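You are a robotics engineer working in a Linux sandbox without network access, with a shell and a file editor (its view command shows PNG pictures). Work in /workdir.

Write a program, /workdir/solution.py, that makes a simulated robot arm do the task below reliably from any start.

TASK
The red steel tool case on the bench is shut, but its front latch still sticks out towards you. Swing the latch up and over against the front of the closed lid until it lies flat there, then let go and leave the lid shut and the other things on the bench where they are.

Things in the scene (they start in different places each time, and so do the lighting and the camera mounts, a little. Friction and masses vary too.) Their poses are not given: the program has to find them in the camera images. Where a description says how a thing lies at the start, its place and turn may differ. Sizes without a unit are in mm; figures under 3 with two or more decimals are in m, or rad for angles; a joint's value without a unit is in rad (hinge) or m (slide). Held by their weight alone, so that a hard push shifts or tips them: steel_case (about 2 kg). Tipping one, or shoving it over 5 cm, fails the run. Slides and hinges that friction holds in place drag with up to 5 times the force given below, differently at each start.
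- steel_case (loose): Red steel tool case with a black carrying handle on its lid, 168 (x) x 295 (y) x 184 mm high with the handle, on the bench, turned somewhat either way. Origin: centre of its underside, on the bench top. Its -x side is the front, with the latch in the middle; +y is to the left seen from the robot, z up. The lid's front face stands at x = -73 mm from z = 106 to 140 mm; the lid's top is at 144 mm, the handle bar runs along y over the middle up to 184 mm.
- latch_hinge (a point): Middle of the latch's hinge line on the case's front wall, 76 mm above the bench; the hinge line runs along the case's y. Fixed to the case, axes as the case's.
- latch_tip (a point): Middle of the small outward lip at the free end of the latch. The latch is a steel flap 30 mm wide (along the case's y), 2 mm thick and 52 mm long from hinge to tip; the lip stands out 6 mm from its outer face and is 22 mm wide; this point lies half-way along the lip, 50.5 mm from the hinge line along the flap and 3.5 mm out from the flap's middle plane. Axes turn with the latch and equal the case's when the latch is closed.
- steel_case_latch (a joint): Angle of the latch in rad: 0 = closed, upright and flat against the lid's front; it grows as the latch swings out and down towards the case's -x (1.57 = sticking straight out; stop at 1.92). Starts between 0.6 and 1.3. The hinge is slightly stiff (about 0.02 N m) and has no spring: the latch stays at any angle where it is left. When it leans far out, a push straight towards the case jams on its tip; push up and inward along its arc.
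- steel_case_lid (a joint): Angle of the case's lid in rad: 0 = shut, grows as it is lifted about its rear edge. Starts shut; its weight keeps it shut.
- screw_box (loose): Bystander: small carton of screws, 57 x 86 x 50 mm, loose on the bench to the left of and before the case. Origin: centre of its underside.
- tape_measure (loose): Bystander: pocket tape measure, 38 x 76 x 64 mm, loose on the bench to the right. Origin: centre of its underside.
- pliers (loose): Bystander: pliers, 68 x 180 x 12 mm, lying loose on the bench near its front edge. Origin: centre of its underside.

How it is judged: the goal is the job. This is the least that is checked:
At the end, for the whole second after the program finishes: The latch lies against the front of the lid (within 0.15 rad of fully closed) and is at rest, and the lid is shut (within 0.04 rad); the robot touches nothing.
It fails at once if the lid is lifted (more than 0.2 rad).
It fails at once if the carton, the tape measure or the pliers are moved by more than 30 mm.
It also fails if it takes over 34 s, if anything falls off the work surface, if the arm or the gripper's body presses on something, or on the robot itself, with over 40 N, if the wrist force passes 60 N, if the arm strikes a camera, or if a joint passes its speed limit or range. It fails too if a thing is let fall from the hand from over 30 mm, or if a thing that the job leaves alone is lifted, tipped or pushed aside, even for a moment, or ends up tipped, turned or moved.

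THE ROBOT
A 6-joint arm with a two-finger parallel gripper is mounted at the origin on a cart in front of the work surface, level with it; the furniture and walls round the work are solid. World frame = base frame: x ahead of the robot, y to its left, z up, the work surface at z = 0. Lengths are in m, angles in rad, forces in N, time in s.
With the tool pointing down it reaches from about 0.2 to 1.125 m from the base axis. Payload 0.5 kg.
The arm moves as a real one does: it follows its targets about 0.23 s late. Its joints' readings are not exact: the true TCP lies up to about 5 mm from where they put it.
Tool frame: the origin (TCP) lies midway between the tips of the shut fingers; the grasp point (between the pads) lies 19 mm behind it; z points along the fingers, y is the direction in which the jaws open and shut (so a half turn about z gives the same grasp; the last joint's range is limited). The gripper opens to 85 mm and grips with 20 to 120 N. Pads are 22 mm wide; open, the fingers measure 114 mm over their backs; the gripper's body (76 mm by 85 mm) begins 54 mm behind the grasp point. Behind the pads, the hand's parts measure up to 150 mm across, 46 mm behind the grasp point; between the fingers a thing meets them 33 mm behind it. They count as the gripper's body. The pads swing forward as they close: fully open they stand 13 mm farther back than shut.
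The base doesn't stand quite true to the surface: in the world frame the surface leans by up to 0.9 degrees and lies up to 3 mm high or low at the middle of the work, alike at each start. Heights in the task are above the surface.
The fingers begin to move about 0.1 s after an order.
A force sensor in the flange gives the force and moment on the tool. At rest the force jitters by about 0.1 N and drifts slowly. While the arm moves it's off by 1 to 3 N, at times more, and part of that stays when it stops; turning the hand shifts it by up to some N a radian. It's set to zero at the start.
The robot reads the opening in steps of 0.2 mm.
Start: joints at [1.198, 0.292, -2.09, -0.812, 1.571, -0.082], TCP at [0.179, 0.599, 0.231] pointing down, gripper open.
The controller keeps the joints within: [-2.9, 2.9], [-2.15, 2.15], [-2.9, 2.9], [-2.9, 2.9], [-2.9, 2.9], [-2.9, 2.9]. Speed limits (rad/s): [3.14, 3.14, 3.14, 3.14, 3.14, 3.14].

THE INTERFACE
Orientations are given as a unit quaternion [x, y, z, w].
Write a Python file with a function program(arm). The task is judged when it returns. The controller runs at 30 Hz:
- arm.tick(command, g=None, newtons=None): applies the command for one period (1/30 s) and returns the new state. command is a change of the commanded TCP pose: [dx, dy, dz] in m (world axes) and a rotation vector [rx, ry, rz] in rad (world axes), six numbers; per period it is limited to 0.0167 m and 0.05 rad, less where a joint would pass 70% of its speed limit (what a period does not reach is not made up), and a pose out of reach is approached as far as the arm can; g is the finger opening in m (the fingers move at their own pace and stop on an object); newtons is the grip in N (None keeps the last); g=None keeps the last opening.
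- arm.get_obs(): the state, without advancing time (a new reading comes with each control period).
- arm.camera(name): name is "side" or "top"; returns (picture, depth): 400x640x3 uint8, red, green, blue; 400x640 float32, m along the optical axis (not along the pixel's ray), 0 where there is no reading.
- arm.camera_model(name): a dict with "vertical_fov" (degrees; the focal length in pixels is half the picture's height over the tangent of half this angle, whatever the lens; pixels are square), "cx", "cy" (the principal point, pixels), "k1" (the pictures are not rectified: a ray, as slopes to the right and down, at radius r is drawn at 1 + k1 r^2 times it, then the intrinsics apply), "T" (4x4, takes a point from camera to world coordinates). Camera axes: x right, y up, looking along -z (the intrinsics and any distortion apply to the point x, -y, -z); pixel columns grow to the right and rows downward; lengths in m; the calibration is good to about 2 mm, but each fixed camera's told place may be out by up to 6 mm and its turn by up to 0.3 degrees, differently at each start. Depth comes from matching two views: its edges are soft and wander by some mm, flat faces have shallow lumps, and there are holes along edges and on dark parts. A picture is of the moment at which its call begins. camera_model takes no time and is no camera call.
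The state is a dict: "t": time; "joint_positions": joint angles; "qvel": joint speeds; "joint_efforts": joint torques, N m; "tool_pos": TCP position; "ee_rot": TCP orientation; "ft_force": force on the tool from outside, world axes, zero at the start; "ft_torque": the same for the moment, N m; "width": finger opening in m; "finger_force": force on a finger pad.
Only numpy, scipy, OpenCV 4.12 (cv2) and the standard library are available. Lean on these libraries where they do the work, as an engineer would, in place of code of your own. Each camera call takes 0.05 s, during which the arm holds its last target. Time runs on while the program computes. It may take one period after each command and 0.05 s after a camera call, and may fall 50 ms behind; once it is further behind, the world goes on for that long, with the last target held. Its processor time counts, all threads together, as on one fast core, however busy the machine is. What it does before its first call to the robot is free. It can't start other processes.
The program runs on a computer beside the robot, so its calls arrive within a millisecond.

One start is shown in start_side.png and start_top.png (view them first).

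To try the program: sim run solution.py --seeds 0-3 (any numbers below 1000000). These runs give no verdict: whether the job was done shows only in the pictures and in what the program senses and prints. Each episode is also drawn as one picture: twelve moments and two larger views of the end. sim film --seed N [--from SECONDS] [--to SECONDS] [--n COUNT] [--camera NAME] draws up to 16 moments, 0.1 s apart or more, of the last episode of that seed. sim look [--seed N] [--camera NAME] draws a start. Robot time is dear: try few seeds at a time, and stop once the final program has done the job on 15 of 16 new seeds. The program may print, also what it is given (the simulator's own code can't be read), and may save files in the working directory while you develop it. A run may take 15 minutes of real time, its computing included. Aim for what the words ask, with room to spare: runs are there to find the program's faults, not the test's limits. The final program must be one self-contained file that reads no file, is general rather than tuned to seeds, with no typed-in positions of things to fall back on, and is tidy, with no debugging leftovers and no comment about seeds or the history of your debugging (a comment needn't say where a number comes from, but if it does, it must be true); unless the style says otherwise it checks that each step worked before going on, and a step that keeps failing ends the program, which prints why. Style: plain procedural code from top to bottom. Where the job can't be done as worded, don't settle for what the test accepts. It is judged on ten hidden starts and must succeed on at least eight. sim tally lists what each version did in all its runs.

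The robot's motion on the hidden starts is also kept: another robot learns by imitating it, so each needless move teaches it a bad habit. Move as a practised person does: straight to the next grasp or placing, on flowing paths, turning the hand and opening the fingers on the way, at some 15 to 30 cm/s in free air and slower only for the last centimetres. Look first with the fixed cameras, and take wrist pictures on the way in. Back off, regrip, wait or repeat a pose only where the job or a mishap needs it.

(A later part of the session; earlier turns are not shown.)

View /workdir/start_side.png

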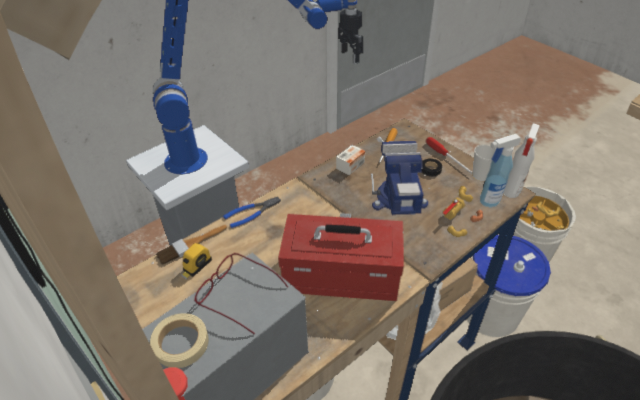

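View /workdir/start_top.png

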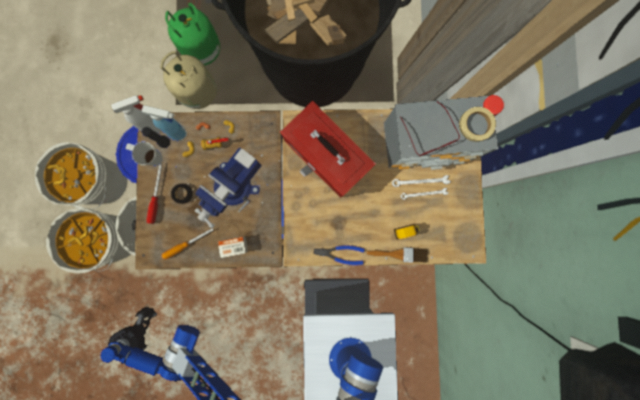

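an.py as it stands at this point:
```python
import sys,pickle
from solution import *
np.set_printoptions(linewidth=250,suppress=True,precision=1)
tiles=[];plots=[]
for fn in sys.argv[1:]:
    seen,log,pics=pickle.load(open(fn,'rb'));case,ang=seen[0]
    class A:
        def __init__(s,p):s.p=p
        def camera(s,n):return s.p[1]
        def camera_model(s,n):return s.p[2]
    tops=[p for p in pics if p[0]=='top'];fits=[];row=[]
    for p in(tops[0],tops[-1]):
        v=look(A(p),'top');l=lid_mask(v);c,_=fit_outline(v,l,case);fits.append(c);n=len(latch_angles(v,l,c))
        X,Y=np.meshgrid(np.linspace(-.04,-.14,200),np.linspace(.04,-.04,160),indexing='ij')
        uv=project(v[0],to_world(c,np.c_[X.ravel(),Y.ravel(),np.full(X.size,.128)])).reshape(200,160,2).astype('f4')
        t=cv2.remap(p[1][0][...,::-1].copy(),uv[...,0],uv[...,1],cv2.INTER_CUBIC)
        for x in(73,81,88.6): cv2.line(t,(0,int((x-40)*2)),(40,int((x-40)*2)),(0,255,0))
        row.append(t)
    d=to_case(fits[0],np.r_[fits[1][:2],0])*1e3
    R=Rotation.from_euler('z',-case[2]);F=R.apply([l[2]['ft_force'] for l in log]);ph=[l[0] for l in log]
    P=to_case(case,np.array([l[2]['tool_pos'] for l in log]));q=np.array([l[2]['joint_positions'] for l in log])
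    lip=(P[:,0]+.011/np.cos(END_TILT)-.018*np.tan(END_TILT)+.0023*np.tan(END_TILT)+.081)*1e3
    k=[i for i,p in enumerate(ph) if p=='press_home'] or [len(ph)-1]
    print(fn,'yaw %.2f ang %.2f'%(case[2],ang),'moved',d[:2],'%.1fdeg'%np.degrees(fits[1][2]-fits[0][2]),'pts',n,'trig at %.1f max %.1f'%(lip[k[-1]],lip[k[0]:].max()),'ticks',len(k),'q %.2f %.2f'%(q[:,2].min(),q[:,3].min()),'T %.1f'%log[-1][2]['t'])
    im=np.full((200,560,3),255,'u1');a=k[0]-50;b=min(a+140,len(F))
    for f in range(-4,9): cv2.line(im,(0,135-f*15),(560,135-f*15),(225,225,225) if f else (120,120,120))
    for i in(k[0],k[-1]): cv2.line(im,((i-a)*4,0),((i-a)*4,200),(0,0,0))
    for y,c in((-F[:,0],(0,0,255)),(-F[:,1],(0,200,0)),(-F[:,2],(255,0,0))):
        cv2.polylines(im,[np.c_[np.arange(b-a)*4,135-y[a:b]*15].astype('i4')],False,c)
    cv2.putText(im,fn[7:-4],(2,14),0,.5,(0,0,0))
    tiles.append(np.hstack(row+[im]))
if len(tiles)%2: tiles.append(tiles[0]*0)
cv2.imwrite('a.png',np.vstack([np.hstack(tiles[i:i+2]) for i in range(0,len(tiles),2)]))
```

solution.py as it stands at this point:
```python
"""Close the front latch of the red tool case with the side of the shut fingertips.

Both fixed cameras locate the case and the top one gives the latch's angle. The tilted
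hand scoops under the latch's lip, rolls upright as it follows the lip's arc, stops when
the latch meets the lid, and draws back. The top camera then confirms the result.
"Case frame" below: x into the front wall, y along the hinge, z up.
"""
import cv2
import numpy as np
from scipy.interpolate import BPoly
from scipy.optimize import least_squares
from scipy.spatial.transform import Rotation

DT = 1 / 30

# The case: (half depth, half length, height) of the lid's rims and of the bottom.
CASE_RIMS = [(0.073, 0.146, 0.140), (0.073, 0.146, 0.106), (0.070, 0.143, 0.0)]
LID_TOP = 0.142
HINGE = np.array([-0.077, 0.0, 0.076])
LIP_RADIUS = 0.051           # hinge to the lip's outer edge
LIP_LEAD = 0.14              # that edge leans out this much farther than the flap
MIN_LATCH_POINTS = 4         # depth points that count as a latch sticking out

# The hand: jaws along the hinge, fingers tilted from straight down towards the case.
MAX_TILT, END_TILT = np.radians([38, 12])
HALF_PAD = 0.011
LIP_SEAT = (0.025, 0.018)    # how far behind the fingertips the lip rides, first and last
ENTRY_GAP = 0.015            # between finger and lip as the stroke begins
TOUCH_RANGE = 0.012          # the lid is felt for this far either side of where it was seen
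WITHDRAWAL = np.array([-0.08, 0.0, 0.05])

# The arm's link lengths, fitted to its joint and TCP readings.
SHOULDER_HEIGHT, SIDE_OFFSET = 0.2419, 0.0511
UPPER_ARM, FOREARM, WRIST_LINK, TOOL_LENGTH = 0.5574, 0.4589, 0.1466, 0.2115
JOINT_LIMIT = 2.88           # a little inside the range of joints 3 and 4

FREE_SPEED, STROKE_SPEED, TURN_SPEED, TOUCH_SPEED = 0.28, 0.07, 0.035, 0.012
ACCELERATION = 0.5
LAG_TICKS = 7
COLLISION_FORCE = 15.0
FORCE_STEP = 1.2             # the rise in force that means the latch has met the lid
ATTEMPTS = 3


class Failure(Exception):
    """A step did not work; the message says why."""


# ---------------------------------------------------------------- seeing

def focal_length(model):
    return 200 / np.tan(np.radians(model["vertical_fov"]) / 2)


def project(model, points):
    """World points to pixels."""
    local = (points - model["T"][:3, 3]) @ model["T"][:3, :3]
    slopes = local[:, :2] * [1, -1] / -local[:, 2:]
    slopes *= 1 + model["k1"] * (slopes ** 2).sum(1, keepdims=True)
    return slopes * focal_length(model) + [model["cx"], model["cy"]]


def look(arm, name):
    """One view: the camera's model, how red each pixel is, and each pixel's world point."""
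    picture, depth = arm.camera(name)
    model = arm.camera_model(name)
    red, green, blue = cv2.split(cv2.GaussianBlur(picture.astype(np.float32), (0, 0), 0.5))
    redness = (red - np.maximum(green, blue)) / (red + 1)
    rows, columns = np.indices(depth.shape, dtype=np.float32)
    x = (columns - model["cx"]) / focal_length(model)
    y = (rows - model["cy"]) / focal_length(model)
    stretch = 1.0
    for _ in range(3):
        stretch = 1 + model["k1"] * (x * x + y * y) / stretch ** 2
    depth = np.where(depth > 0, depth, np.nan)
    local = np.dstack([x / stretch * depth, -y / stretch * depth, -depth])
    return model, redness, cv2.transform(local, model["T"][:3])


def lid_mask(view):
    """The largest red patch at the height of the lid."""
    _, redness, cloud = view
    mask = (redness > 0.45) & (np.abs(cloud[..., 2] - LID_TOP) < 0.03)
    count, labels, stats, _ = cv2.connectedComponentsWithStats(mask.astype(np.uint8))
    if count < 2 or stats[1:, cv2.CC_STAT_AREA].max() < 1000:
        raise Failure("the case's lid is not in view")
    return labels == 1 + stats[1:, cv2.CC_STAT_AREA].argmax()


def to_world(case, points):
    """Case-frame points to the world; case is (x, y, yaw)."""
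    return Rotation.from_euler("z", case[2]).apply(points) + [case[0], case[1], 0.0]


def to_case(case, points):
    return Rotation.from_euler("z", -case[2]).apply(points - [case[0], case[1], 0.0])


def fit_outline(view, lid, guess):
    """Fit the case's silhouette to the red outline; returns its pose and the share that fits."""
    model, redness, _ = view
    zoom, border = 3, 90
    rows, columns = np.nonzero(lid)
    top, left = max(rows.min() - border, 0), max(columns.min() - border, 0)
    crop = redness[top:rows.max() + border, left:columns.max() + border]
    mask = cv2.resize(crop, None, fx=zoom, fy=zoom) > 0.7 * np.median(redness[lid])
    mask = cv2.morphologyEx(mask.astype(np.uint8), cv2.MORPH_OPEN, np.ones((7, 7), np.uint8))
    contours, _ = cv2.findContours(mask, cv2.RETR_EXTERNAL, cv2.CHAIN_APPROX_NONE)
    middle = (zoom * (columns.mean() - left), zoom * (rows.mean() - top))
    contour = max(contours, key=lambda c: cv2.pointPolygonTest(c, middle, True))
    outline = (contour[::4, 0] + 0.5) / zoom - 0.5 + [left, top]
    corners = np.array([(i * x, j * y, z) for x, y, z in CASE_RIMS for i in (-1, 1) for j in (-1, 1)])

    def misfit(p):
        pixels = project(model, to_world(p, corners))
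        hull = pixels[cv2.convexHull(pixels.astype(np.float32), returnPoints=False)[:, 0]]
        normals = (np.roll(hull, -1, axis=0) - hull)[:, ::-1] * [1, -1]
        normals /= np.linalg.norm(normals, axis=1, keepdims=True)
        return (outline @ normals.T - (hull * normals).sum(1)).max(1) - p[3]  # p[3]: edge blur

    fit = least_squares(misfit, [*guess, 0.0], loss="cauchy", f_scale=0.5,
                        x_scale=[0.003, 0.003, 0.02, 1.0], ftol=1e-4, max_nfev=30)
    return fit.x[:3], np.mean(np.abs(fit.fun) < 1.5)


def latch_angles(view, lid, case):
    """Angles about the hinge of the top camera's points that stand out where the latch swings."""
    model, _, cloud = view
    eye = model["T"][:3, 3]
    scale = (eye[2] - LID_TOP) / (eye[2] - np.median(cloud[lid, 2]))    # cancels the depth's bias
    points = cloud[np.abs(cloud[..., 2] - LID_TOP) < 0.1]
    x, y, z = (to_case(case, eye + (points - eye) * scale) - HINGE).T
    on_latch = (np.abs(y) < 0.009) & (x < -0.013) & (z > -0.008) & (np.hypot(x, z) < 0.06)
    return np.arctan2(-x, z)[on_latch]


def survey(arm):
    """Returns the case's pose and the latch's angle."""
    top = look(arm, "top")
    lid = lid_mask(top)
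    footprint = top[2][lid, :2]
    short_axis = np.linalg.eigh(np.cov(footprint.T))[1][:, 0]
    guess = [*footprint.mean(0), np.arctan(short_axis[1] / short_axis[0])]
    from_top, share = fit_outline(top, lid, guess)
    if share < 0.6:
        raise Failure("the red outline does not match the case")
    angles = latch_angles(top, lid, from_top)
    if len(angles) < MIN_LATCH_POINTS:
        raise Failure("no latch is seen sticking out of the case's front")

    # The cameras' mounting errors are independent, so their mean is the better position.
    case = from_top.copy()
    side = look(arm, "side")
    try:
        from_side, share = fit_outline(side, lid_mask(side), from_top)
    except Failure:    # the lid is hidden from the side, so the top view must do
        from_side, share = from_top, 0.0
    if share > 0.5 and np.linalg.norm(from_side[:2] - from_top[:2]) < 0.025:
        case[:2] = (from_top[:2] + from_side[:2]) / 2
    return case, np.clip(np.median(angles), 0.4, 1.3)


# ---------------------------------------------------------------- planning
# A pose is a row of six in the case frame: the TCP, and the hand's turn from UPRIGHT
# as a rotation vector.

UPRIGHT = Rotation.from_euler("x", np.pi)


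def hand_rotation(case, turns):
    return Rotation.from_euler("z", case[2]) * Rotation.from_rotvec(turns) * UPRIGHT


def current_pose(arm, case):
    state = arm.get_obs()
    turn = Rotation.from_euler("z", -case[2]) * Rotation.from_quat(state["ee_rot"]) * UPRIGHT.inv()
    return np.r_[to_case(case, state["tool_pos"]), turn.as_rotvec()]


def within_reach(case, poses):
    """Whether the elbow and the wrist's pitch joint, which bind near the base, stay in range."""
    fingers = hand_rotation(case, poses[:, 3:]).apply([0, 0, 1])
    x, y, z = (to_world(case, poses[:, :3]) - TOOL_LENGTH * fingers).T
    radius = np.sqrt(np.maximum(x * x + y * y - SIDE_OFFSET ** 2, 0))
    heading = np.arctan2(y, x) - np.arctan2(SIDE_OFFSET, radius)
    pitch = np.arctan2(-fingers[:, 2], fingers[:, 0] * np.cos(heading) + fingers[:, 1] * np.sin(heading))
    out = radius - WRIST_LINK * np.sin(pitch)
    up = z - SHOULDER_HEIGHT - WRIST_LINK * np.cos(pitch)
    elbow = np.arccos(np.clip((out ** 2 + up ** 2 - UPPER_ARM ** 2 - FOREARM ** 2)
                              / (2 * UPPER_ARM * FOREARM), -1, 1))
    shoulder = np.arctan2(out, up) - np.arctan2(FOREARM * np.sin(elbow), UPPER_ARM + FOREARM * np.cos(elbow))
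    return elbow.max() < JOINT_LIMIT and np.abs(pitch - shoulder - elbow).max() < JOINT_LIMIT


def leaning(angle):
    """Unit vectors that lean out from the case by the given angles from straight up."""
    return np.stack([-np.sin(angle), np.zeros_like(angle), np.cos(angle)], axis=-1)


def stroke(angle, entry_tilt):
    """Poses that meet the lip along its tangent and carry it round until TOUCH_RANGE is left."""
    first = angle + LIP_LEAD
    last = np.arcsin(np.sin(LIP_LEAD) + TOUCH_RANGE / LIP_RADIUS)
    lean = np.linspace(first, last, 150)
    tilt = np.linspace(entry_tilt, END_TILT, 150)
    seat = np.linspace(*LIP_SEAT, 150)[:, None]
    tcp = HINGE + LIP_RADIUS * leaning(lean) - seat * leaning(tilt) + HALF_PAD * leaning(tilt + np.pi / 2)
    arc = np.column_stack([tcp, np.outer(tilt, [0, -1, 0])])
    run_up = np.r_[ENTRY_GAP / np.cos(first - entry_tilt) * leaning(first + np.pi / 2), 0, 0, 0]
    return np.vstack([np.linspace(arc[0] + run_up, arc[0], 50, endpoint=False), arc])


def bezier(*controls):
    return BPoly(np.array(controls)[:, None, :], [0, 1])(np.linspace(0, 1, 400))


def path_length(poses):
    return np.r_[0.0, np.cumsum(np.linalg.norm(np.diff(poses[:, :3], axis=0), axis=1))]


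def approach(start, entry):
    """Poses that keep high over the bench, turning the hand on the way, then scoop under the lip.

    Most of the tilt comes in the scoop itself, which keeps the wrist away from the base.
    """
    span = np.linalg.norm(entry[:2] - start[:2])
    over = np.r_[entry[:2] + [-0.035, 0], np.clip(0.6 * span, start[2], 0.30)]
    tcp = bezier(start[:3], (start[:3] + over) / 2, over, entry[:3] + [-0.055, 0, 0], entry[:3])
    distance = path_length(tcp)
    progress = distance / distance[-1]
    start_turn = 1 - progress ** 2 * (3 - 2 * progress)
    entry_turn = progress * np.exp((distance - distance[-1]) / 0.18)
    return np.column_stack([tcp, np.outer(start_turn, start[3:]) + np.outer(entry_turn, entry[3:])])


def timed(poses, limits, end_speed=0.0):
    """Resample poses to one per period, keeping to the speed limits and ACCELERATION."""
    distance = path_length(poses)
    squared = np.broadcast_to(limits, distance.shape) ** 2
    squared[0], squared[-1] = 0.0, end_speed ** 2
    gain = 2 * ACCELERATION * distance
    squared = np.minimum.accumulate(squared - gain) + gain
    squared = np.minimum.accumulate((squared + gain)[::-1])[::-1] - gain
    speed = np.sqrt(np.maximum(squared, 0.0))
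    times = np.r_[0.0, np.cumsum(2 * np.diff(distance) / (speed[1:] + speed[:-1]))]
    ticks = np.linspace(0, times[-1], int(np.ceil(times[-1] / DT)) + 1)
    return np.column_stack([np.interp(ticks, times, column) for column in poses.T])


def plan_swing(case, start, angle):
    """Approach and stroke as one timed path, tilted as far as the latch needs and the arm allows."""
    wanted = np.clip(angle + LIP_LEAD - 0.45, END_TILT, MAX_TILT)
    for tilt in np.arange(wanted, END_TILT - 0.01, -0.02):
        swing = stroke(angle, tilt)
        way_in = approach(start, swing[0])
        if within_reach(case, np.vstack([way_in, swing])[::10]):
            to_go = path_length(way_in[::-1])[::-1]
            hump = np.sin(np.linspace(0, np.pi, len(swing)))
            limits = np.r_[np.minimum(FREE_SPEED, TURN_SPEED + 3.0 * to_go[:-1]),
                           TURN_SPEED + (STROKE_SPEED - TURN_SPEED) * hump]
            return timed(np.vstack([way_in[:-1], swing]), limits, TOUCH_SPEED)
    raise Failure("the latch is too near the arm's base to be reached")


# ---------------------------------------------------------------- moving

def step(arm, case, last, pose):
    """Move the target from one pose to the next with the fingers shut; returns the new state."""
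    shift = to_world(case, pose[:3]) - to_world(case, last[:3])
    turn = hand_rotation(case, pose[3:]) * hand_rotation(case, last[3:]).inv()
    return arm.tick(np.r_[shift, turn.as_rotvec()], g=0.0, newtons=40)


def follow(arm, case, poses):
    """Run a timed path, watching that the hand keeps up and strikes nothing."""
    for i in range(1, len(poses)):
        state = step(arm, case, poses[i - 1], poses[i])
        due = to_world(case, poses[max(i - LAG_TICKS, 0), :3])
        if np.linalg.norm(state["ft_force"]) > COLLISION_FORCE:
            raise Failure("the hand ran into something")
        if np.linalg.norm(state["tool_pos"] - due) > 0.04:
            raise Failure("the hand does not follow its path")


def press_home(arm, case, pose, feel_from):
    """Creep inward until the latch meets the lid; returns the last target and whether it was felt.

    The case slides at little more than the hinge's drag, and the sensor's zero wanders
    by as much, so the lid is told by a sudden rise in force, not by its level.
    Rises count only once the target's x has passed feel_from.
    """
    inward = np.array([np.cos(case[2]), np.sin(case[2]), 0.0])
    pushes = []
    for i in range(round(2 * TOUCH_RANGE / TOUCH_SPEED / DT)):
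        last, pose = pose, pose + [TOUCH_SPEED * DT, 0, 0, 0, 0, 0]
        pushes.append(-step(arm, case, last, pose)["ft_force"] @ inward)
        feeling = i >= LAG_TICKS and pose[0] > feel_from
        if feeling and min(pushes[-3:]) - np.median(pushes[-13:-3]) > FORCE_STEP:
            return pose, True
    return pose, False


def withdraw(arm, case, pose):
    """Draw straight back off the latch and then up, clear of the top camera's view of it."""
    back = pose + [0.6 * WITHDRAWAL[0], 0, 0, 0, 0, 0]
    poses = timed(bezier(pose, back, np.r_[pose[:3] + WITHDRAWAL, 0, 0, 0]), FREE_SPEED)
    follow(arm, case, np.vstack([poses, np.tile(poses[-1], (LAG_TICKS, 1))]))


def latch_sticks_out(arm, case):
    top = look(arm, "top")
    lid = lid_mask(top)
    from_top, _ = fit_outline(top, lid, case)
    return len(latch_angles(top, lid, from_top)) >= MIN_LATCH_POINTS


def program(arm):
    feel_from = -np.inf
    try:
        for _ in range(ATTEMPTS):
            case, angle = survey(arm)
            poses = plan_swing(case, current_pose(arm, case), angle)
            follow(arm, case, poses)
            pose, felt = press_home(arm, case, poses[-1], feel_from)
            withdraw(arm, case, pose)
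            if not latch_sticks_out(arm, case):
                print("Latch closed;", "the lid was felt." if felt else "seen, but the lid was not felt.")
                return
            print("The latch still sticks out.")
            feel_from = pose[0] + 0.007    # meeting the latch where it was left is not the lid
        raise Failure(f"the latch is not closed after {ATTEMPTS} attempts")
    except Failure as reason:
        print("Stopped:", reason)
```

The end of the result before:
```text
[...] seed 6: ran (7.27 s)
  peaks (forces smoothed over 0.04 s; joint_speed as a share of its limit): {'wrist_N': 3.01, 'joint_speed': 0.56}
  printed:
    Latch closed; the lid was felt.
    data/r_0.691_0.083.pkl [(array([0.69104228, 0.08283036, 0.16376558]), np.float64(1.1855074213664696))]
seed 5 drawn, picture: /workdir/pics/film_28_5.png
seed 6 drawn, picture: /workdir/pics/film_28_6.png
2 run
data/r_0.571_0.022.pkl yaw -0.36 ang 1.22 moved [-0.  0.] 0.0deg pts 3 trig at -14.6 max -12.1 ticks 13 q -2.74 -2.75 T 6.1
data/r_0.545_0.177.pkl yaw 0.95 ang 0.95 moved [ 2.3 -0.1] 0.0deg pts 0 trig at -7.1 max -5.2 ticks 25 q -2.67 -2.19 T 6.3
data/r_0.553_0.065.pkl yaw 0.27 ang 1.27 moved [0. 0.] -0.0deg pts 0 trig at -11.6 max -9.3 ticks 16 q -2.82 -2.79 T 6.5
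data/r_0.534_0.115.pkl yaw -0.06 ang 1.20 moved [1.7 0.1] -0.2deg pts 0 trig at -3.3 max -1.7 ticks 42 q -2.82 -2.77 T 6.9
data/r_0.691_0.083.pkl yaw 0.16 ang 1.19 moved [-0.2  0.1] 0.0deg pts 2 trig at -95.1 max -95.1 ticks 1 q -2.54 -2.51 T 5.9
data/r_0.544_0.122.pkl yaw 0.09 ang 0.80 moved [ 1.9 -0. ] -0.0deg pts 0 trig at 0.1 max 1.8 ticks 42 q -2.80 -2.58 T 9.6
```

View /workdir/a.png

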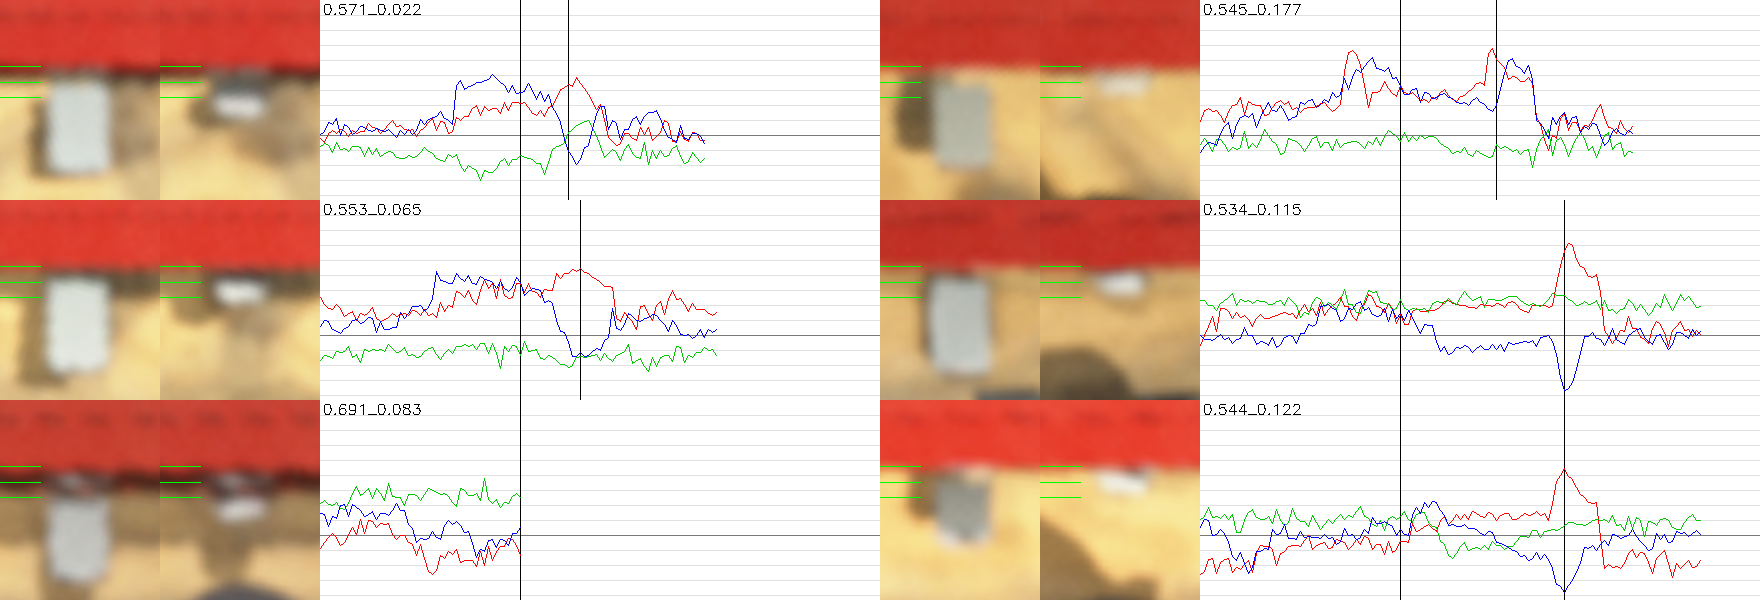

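```bash
cd /workdir; cat > ev.py <<'E'
import sys,pickle,glob
from solution import *
np.set_printoptions(linewidth=250,suppress=True,precision=1)
class A:
    def __init__(s,p):s.p=p
    def camera(s,n):return s.p[1]
    def camera_model(s,n):return s.p[2]
for fn in sorted(glob.glob('data/r_*')+glob.glob('data/old/r_*')):
    seen,log,pics=pickle.load(open(fn,'rb'));case,ang=seen[0]
    tops=[p for p in pics if p[0]=='top'];out=[]
    for p in [tops[0]]+tops[1::2]:
        v=look(A(p),'top');l=lid_mask(v);c,_=fit_outline(v,l,case)
        xs=np.arange(-.070,-.14,-.0005);X,Y=np.meshgrid(xs,np.linspace(.007,-.007,8),indexing='ij')
        uv=project(v[0],to_world(c,np.c_[X.ravel(),Y.ravel(),np.full(X.size,.127)])).reshape(*X.shape,2).astype('f4')
        t=cv2.remap(p[1][0].astype('f4'),uv[...,0],uv[...,1],cv2.INTER_CUBIC).mean(1)
        r=[]
        for w in(t.min(1)/255,t.min(1)/t.max(1)):
            g=w[:-10]-w[10:];r.append('%.1f(%.2f)'%(-xs[5+g.argmax()]*1e3,g.max()))
        out.append(' '.join(r))
    R=Rotation.from_euler('z',-case[2]);F=-R.apply([l[2]['ft_force'] for l in log if l[0]=='press_home'] or [[0,0,0]])
    k=[i for i,l in enumerate(log) if l[0]=='press_home'];st=[]
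    if k:
      F=-R.apply([l[2]['ft_force'] for l in log[k[0]:k[-1]+4]])
      for lam in(0,.25,.4):
        f=F@[np.cos(lam),0,np.sin(lam)];s=np.array([f[i-2:i+1].min()-np.median(f[max(i-12,0):i-2]) for i in range(7,len(f))])
        st.append('%5.1f/%4.1f'%(s[:-8].max(initial=-1),s[-8:].max()))
    print(fn[-24:].rjust(25),*st,'|',' | '.join(out))
E
python3 ev.py
```

```text
 ta/old/r_0.534_0.115.pkl   0.1/ 3.7   0.1/ 3.0   0.2/ 2.4 | 126.5(0.22) 128.0(0.23) | 88.0(0.27) 88.5(0.29)
 ta/old/r_0.540_0.042.pkl   0.8/ 4.8   0.2/ 3.5   0.2/ 2.6 | 118.5(0.15) 119.5(0.19) | 86.5(0.23) 87.5(0.24)
 ta/old/r_0.544_0.122.pkl   0.5/ 2.7   0.4/ 2.2   0.3/ 1.9 | 116.5(0.10) 113.5(0.17) | 104.0(0.18) 103.5(0.22) | 86.5(0.21) 86.5(0.24)
 ta/old/r_0.545_0.177.pkl   0.5/ 2.6   0.5/ 2.7   0.5/ 2.7 | 124.0(0.15) 124.0(0.23) | 87.5(0.18) 87.5(0.21)
 a/old/r_0.546_-0.000.pkl   0.2/ 4.6   0.1/ 3.5   0.0/ 2.8 | 126.5(0.17) 127.5(0.22) | 87.5(0.30) 88.5(0.23)
 ta/old/r_0.581_0.165.pkl   0.6/ 5.5   0.3/ 4.2   0.2/ 3.3 | 127.0(0.22) 128.0(0.17) | 87.0(0.25) 96.5(0.19)
 ta/old/r_0.600_0.170.pkl   0.3/ 2.8   0.3/ 2.9   0.3/ 2.9 | 115.0(0.18) 116.0(0.25) | 87.5(0.42) 90.0(0.30)
 ta/old/r_0.612_0.053.pkl   0.5/ 3.0   0.5/ 2.9   0.4/ 2.6 | 129.5(0.36) 132.0(0.29) | 88.0(0.37) 89.0(0.30)
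 ta/old/r_0.647_0.058.pkl   0.4/ 3.0   0.4/ 3.1   0.3/ 3.0 | 122.0(0.10) 121.0(0.20) | 89.0(0.21) 89.0(0.24)
 ta/old/r_0.670_0.118.pkl   0.3/ 3.2   0.2/ 2.9   0.2/ 2.8 | 122.0(0.14) 122.0(0.18) | 88.0(0.22) 137.0(0.40)
 ta/old/r_0.689_0.038.pkl   0.3/ 2.7   0.2/ 2.7   0.2/ 2.5 | 117.5(0.14) 118.0(0.22) | 87.5(0.29) 130.5(0.38)
 ta/old/r_0.691_0.083.pkl   1.7/ 0.8   1.8/ 0.5   1.8/ 0.4 | 131.0(0.23) 131.5(0.25) | 101.0(0.25) 101.5(0.22) | 89.0(0.30) 136.0(0.42)
   data/r_0.534_0.115.pkl   0.5/ 3.6   0.2/ 2.7   0.2/ 2.0 | 126.5(0.22) 128.0(0.23) | 86.5(0.26) 88.5(0.27)
   data/r_0.544_0.122.pkl   0.8/ 2.5   1.0/ 2.0   1.2/ 1.6 | 116.5(0.10) 113.5(0.17) | 103.5(0.17) 103.5(0.21) | 86.5(0.22) 86.5(0.24)
   data/r_0.545_0.177.pkl   0.4/ 2.3   0.3/ 2.2   0.2/ 2.0 | 124.0(0.15) 124.0(0.23) | 87.5(0.19) 87.5(0.22)
   data/r_0.553_0.065.pkl   0.1/ 1.2  -0.0/ 0.4  -0.2/-0.1 | 125.0(0.23) 126.5(0.23) | 91.0(0.31) 92.5(0.25)
   data/r_0.571_0.022.pkl  -0.6/ 1.4  -0.8/ 0.6  -1.0/ 0.1 | 126.0(0.21) 127.5(0.30) | 98.0(0.26) 100.0(0.24)
   data/r_0.691_0.083.pkl | 131.0(0.23) 131.5(0.25) | 100.0(0.26) 101.0(0.22)
```

```bash
cd /workdir; python3 - <<'E'
s=open('solution.py').read()
def rep(a,b):
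    global s
    assert a in s,a
    s=s.replace(a,b)
rep("MIN_LATCH_POINTS = 4         # depth points that count as a latch sticking out\n","CLOSED_EDGE = -0.0875        # case x at which the closed lip's blurred edge shows from above\nCLOSED_ANGLE = 0.09\n")
rep('''"""One view: the camera's model, how red each pixel is, and each pixel's world point."""''','''"""One view: the camera's model, its picture, each pixel's redness and its world point."""''')
rep("    red, green, blue = cv2.split(cv2.GaussianBlur(picture.astype(np.float32), (0, 0), 0.5))","    picture = picture.astype(np.float32)\n    red, green, blue = cv2.split(cv2.GaussianBlur(picture, (0, 0), 0.5))")
rep("return model, redness, cv2.transform","return model, picture, redness, cv2.transform")
rep("    _, redness, cloud = view","    _, _, redness, cloud = view")
rep("    model, redness, _ = view","    model, _, redness, _ = view")
rep("top[2][lid, :2]","top[3][lid, :2]")
a=s.index("def latch_angles");b=s.index("def survey")
s=s[:a]+'''def latch_angle(view, lid, case):
    """The latch's angle from above: by depth if it leans well out, else by the lip's pale edge."""
    model, picture, _, cloud = view
    eye = model["T"][:3, 3]
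    scale = (eye[2] - LID_TOP) / (eye[2] - np.median(cloud[lid, 2]))    # cancels the depth's bias
    points = cloud[np.abs(cloud[..., 2] - LID_TOP) < 0.1]
    x, y, z = (to_case(case, eye + (points - eye) * scale) - HINGE).T
    on_latch = (np.abs(y) < 0.009) & (x < -0.013) & (z > -0.008) & (np.hypot(x, z) < 0.06)
    if on_latch.sum() >= 18:
        return np.median(np.arctan2(-x, z)[on_latch])

    outward = np.arange(-0.074, -0.122, -0.0005)
    strip = np.array([(x, y, HINGE[2] + LIP_RADIUS) for x in outward for y in np.linspace(-0.007, 0.007, 8)])
    pixels = project(model, to_world(case, strip)).reshape(len(outward), -1, 2).astype(np.float32)
    colours = cv2.remap(picture, pixels, None, cv2.INTER_CUBIC).mean(1)
    paleness = 1.5 * colours.min(1) - 0.5 * colours.max(1)
    drop = paleness[:-10] - paleness[10:]
    if drop.max() < 20:
        raise Failure("the latch cannot be made out")
    gap = max(CLOSED_EDGE - outward[5 + drop.argmax()], 0.0)
    return np.arcsin(np.sin(LIP_LEAD) + gap / LIP_RADIUS) - LIP_LEAD


'''+s[b:]
rep('''    angles = latch_angles(top, lid, from_top)
    if len(angles) < MIN_LATCH_POINTS:
        raise Failure("no latch is seen sticking out of the case's front")
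''','')
rep("return case, np.clip(np.median(angles), 0.4, 1.3)","return case, latch_angle(top, lid, from_top)")
rep('''    wanted = np.clip(''','''    angle = np.clip(angle, 0.35, 1.3)
    wanted = np.clip(''')
rep('''    inward = np.array([np.cos(case[2]), np.sin(case[2]), 0.0])
''','''    closing = Rotation.from_euler("z", case[2]).apply([np.cos(0.3), 0.0, np.sin(0.3)])
''')
rep("@ inward)","@ closing)")
rep('''    Rises count only once the target's x has passed feel_from.
''','''    The force is taken along the lip's arc, where the pad's friction hardly shows.
    Rises count only once the target's x has passed feel_from.
''')
rep("FORCE_STEP = 1.2 ","FORCE_STEP = 1.3 ")
a=s.index("def latch_sticks_out")
s=s[:a]+'''def program(arm):
    feel_from = -np.inf
    try:
        case, angle = survey(arm)
        for _ in range(ATTEMPTS):
            poses = plan_swing(case, current_pose(arm, case), angle)
            follow(arm, case, poses)
            pose, felt = press_home(arm, case, poses[-1], feel_from)
            withdraw(arm, case, pose)

            before = case
            case, angle = survey(arm)
            shift = 1000 * np.linalg.norm(case[:2] - before[:2])
            print(f"Lid {'felt' if felt else 'not felt'}; latch seen at {angle:.2f} rad; "
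                  f"case shifted {shift:.1f} mm.")
            if angle < CLOSED_ANGLE:
                print("The latch is closed.")
                return
            feel_from = pose[0] + 0.007    # meeting the latch where it was left is not the lid
        raise Failure(f"the latch is not closed after {ATTEMPTS} attempts")
    except Failure as reason:
        print("Stopped:", reason)
'''
open('solution.py','w').write(s)
s=open('an.py').read().replace("n=len(latch_angles(v,l,c))","n='%.2f'%latch_angle(v,l,c)");open('an.py','w').write(s)
E
cat > ev2.py <<'E'
import pickle,glob,solution,re
src=open('solution.py').read().replace("    if on_latch.sum()","    INFO.append(int(on_latch.sum()))\n    if on_latch.sum()").replace("    if drop.max()","    INFO.append(int(drop.max()));INFO.append(int(np.delete(drop,range(max(0,drop.argmax()-16),min(len(drop),drop.argmax()+16))).max()))\n    if drop.max()")
INFO=[];exec(src)
class A:
    def __init__(s,p):s.p=p
    def camera(s,n):return s.p[1]
    def camera_model(s,n):return s.p[2]
for fn in sorted(glob.glob('data/r_*')+glob.glob('data/old/r_*')):
    seen,log,pics=pickle.load(open(fn,'rb'));case,ang=seen[0];out=[]
    for p in pics:
        if p[0]!='top':continue
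        INFO.clear();v=look(A(p),'top');l=lid_mask(v);c,sh=fit_outline(v,l,case);a=latch_angle(v,l,c);out.append('%.2f %s sh%.2f'%(a,INFO,sh))
    print(fn[-18:],' | '.join(out))
E
python3 ev2.py
```

```text
/r_0.534_0.115.pkl 1.20 [52] sh1.00 | 0.01 [0, 95, 6] sh1.00
/r_0.540_0.042.pkl 0.89 [41] sh1.00 | 0.00 [0, 70, 0] sh1.00
/r_0.544_0.122.pkl 0.80 [33] sh1.00 | 0.34 [15, 74, 9] sh1.00 | 0.34 [16, 75, 8] sh1.00 | 0.00 [0, 82, 14] sh1.00
/r_0.545_0.177.pkl 0.95 [54] sh1.00 | 0.00 [0, 69, 8] sh1.00
r_0.546_-0.000.pkl 1.17 [58] sh1.00 | 0.00 [0, 93, 28] sh1.00
/r_0.581_0.165.pkl 1.31 [60] sh1.00 | 0.00 [0, 71, 31] sh1.00
/r_0.600_0.170.pkl 0.83 [35] sh0.99 | 0.00 [0, 116, 0] sh1.00
/r_0.612_0.053.pkl 1.25 [56] sh1.00 | 0.01 [0, 111, 0] sh1.00
/r_0.647_0.058.pkl 0.80 [43] sh0.99 | 0.03 [0, 80, 0] sh1.00
/r_0.670_0.118.pkl 0.96 [46] sh0.96 | 0.01 [0, 86, 17] sh0.97
/r_0.689_0.038.pkl 0.78 [36] sh0.95 | 0.01 [0, 103, 17] sh0.94
/r_0.691_0.083.pkl 1.19 [56] sh0.97 | 0.28 [10, 77, 19] sh0.98 | 0.28 [7, 78, 20] sh0.98 | 0.04 [0, 93, 0] sh0.95
/r_0.534_0.115.pkl 1.20 [52] sh1.00 | 0.00 [0, 91, 6] sh1.00
/r_0.544_0.122.pkl 0.80 [33] sh1.00 | 0.33 [13, 70, 8] sh1.00 | 0.33 [12, 69, 9] sh1.00 | 0.00 [0, 84, 14] sh1.00
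/r_0.545_0.177.pkl 0.95 [54] sh1.00 | 0.00 [0, 72, 6] sh1.00
/r_0.553_0.065.pkl 1.27 [53] sh1.00 | 0.08 [0, 96, 3] sh1.00
/r_0.571_0.022.pkl 1.22 [46] sh1.00 | 0.22 [3, 84, 7] sh1.00
/r_0.691_0.083.pkl 1.19 [56] sh0.97 | 0.25 [2, 80, 17] sh0.97
```

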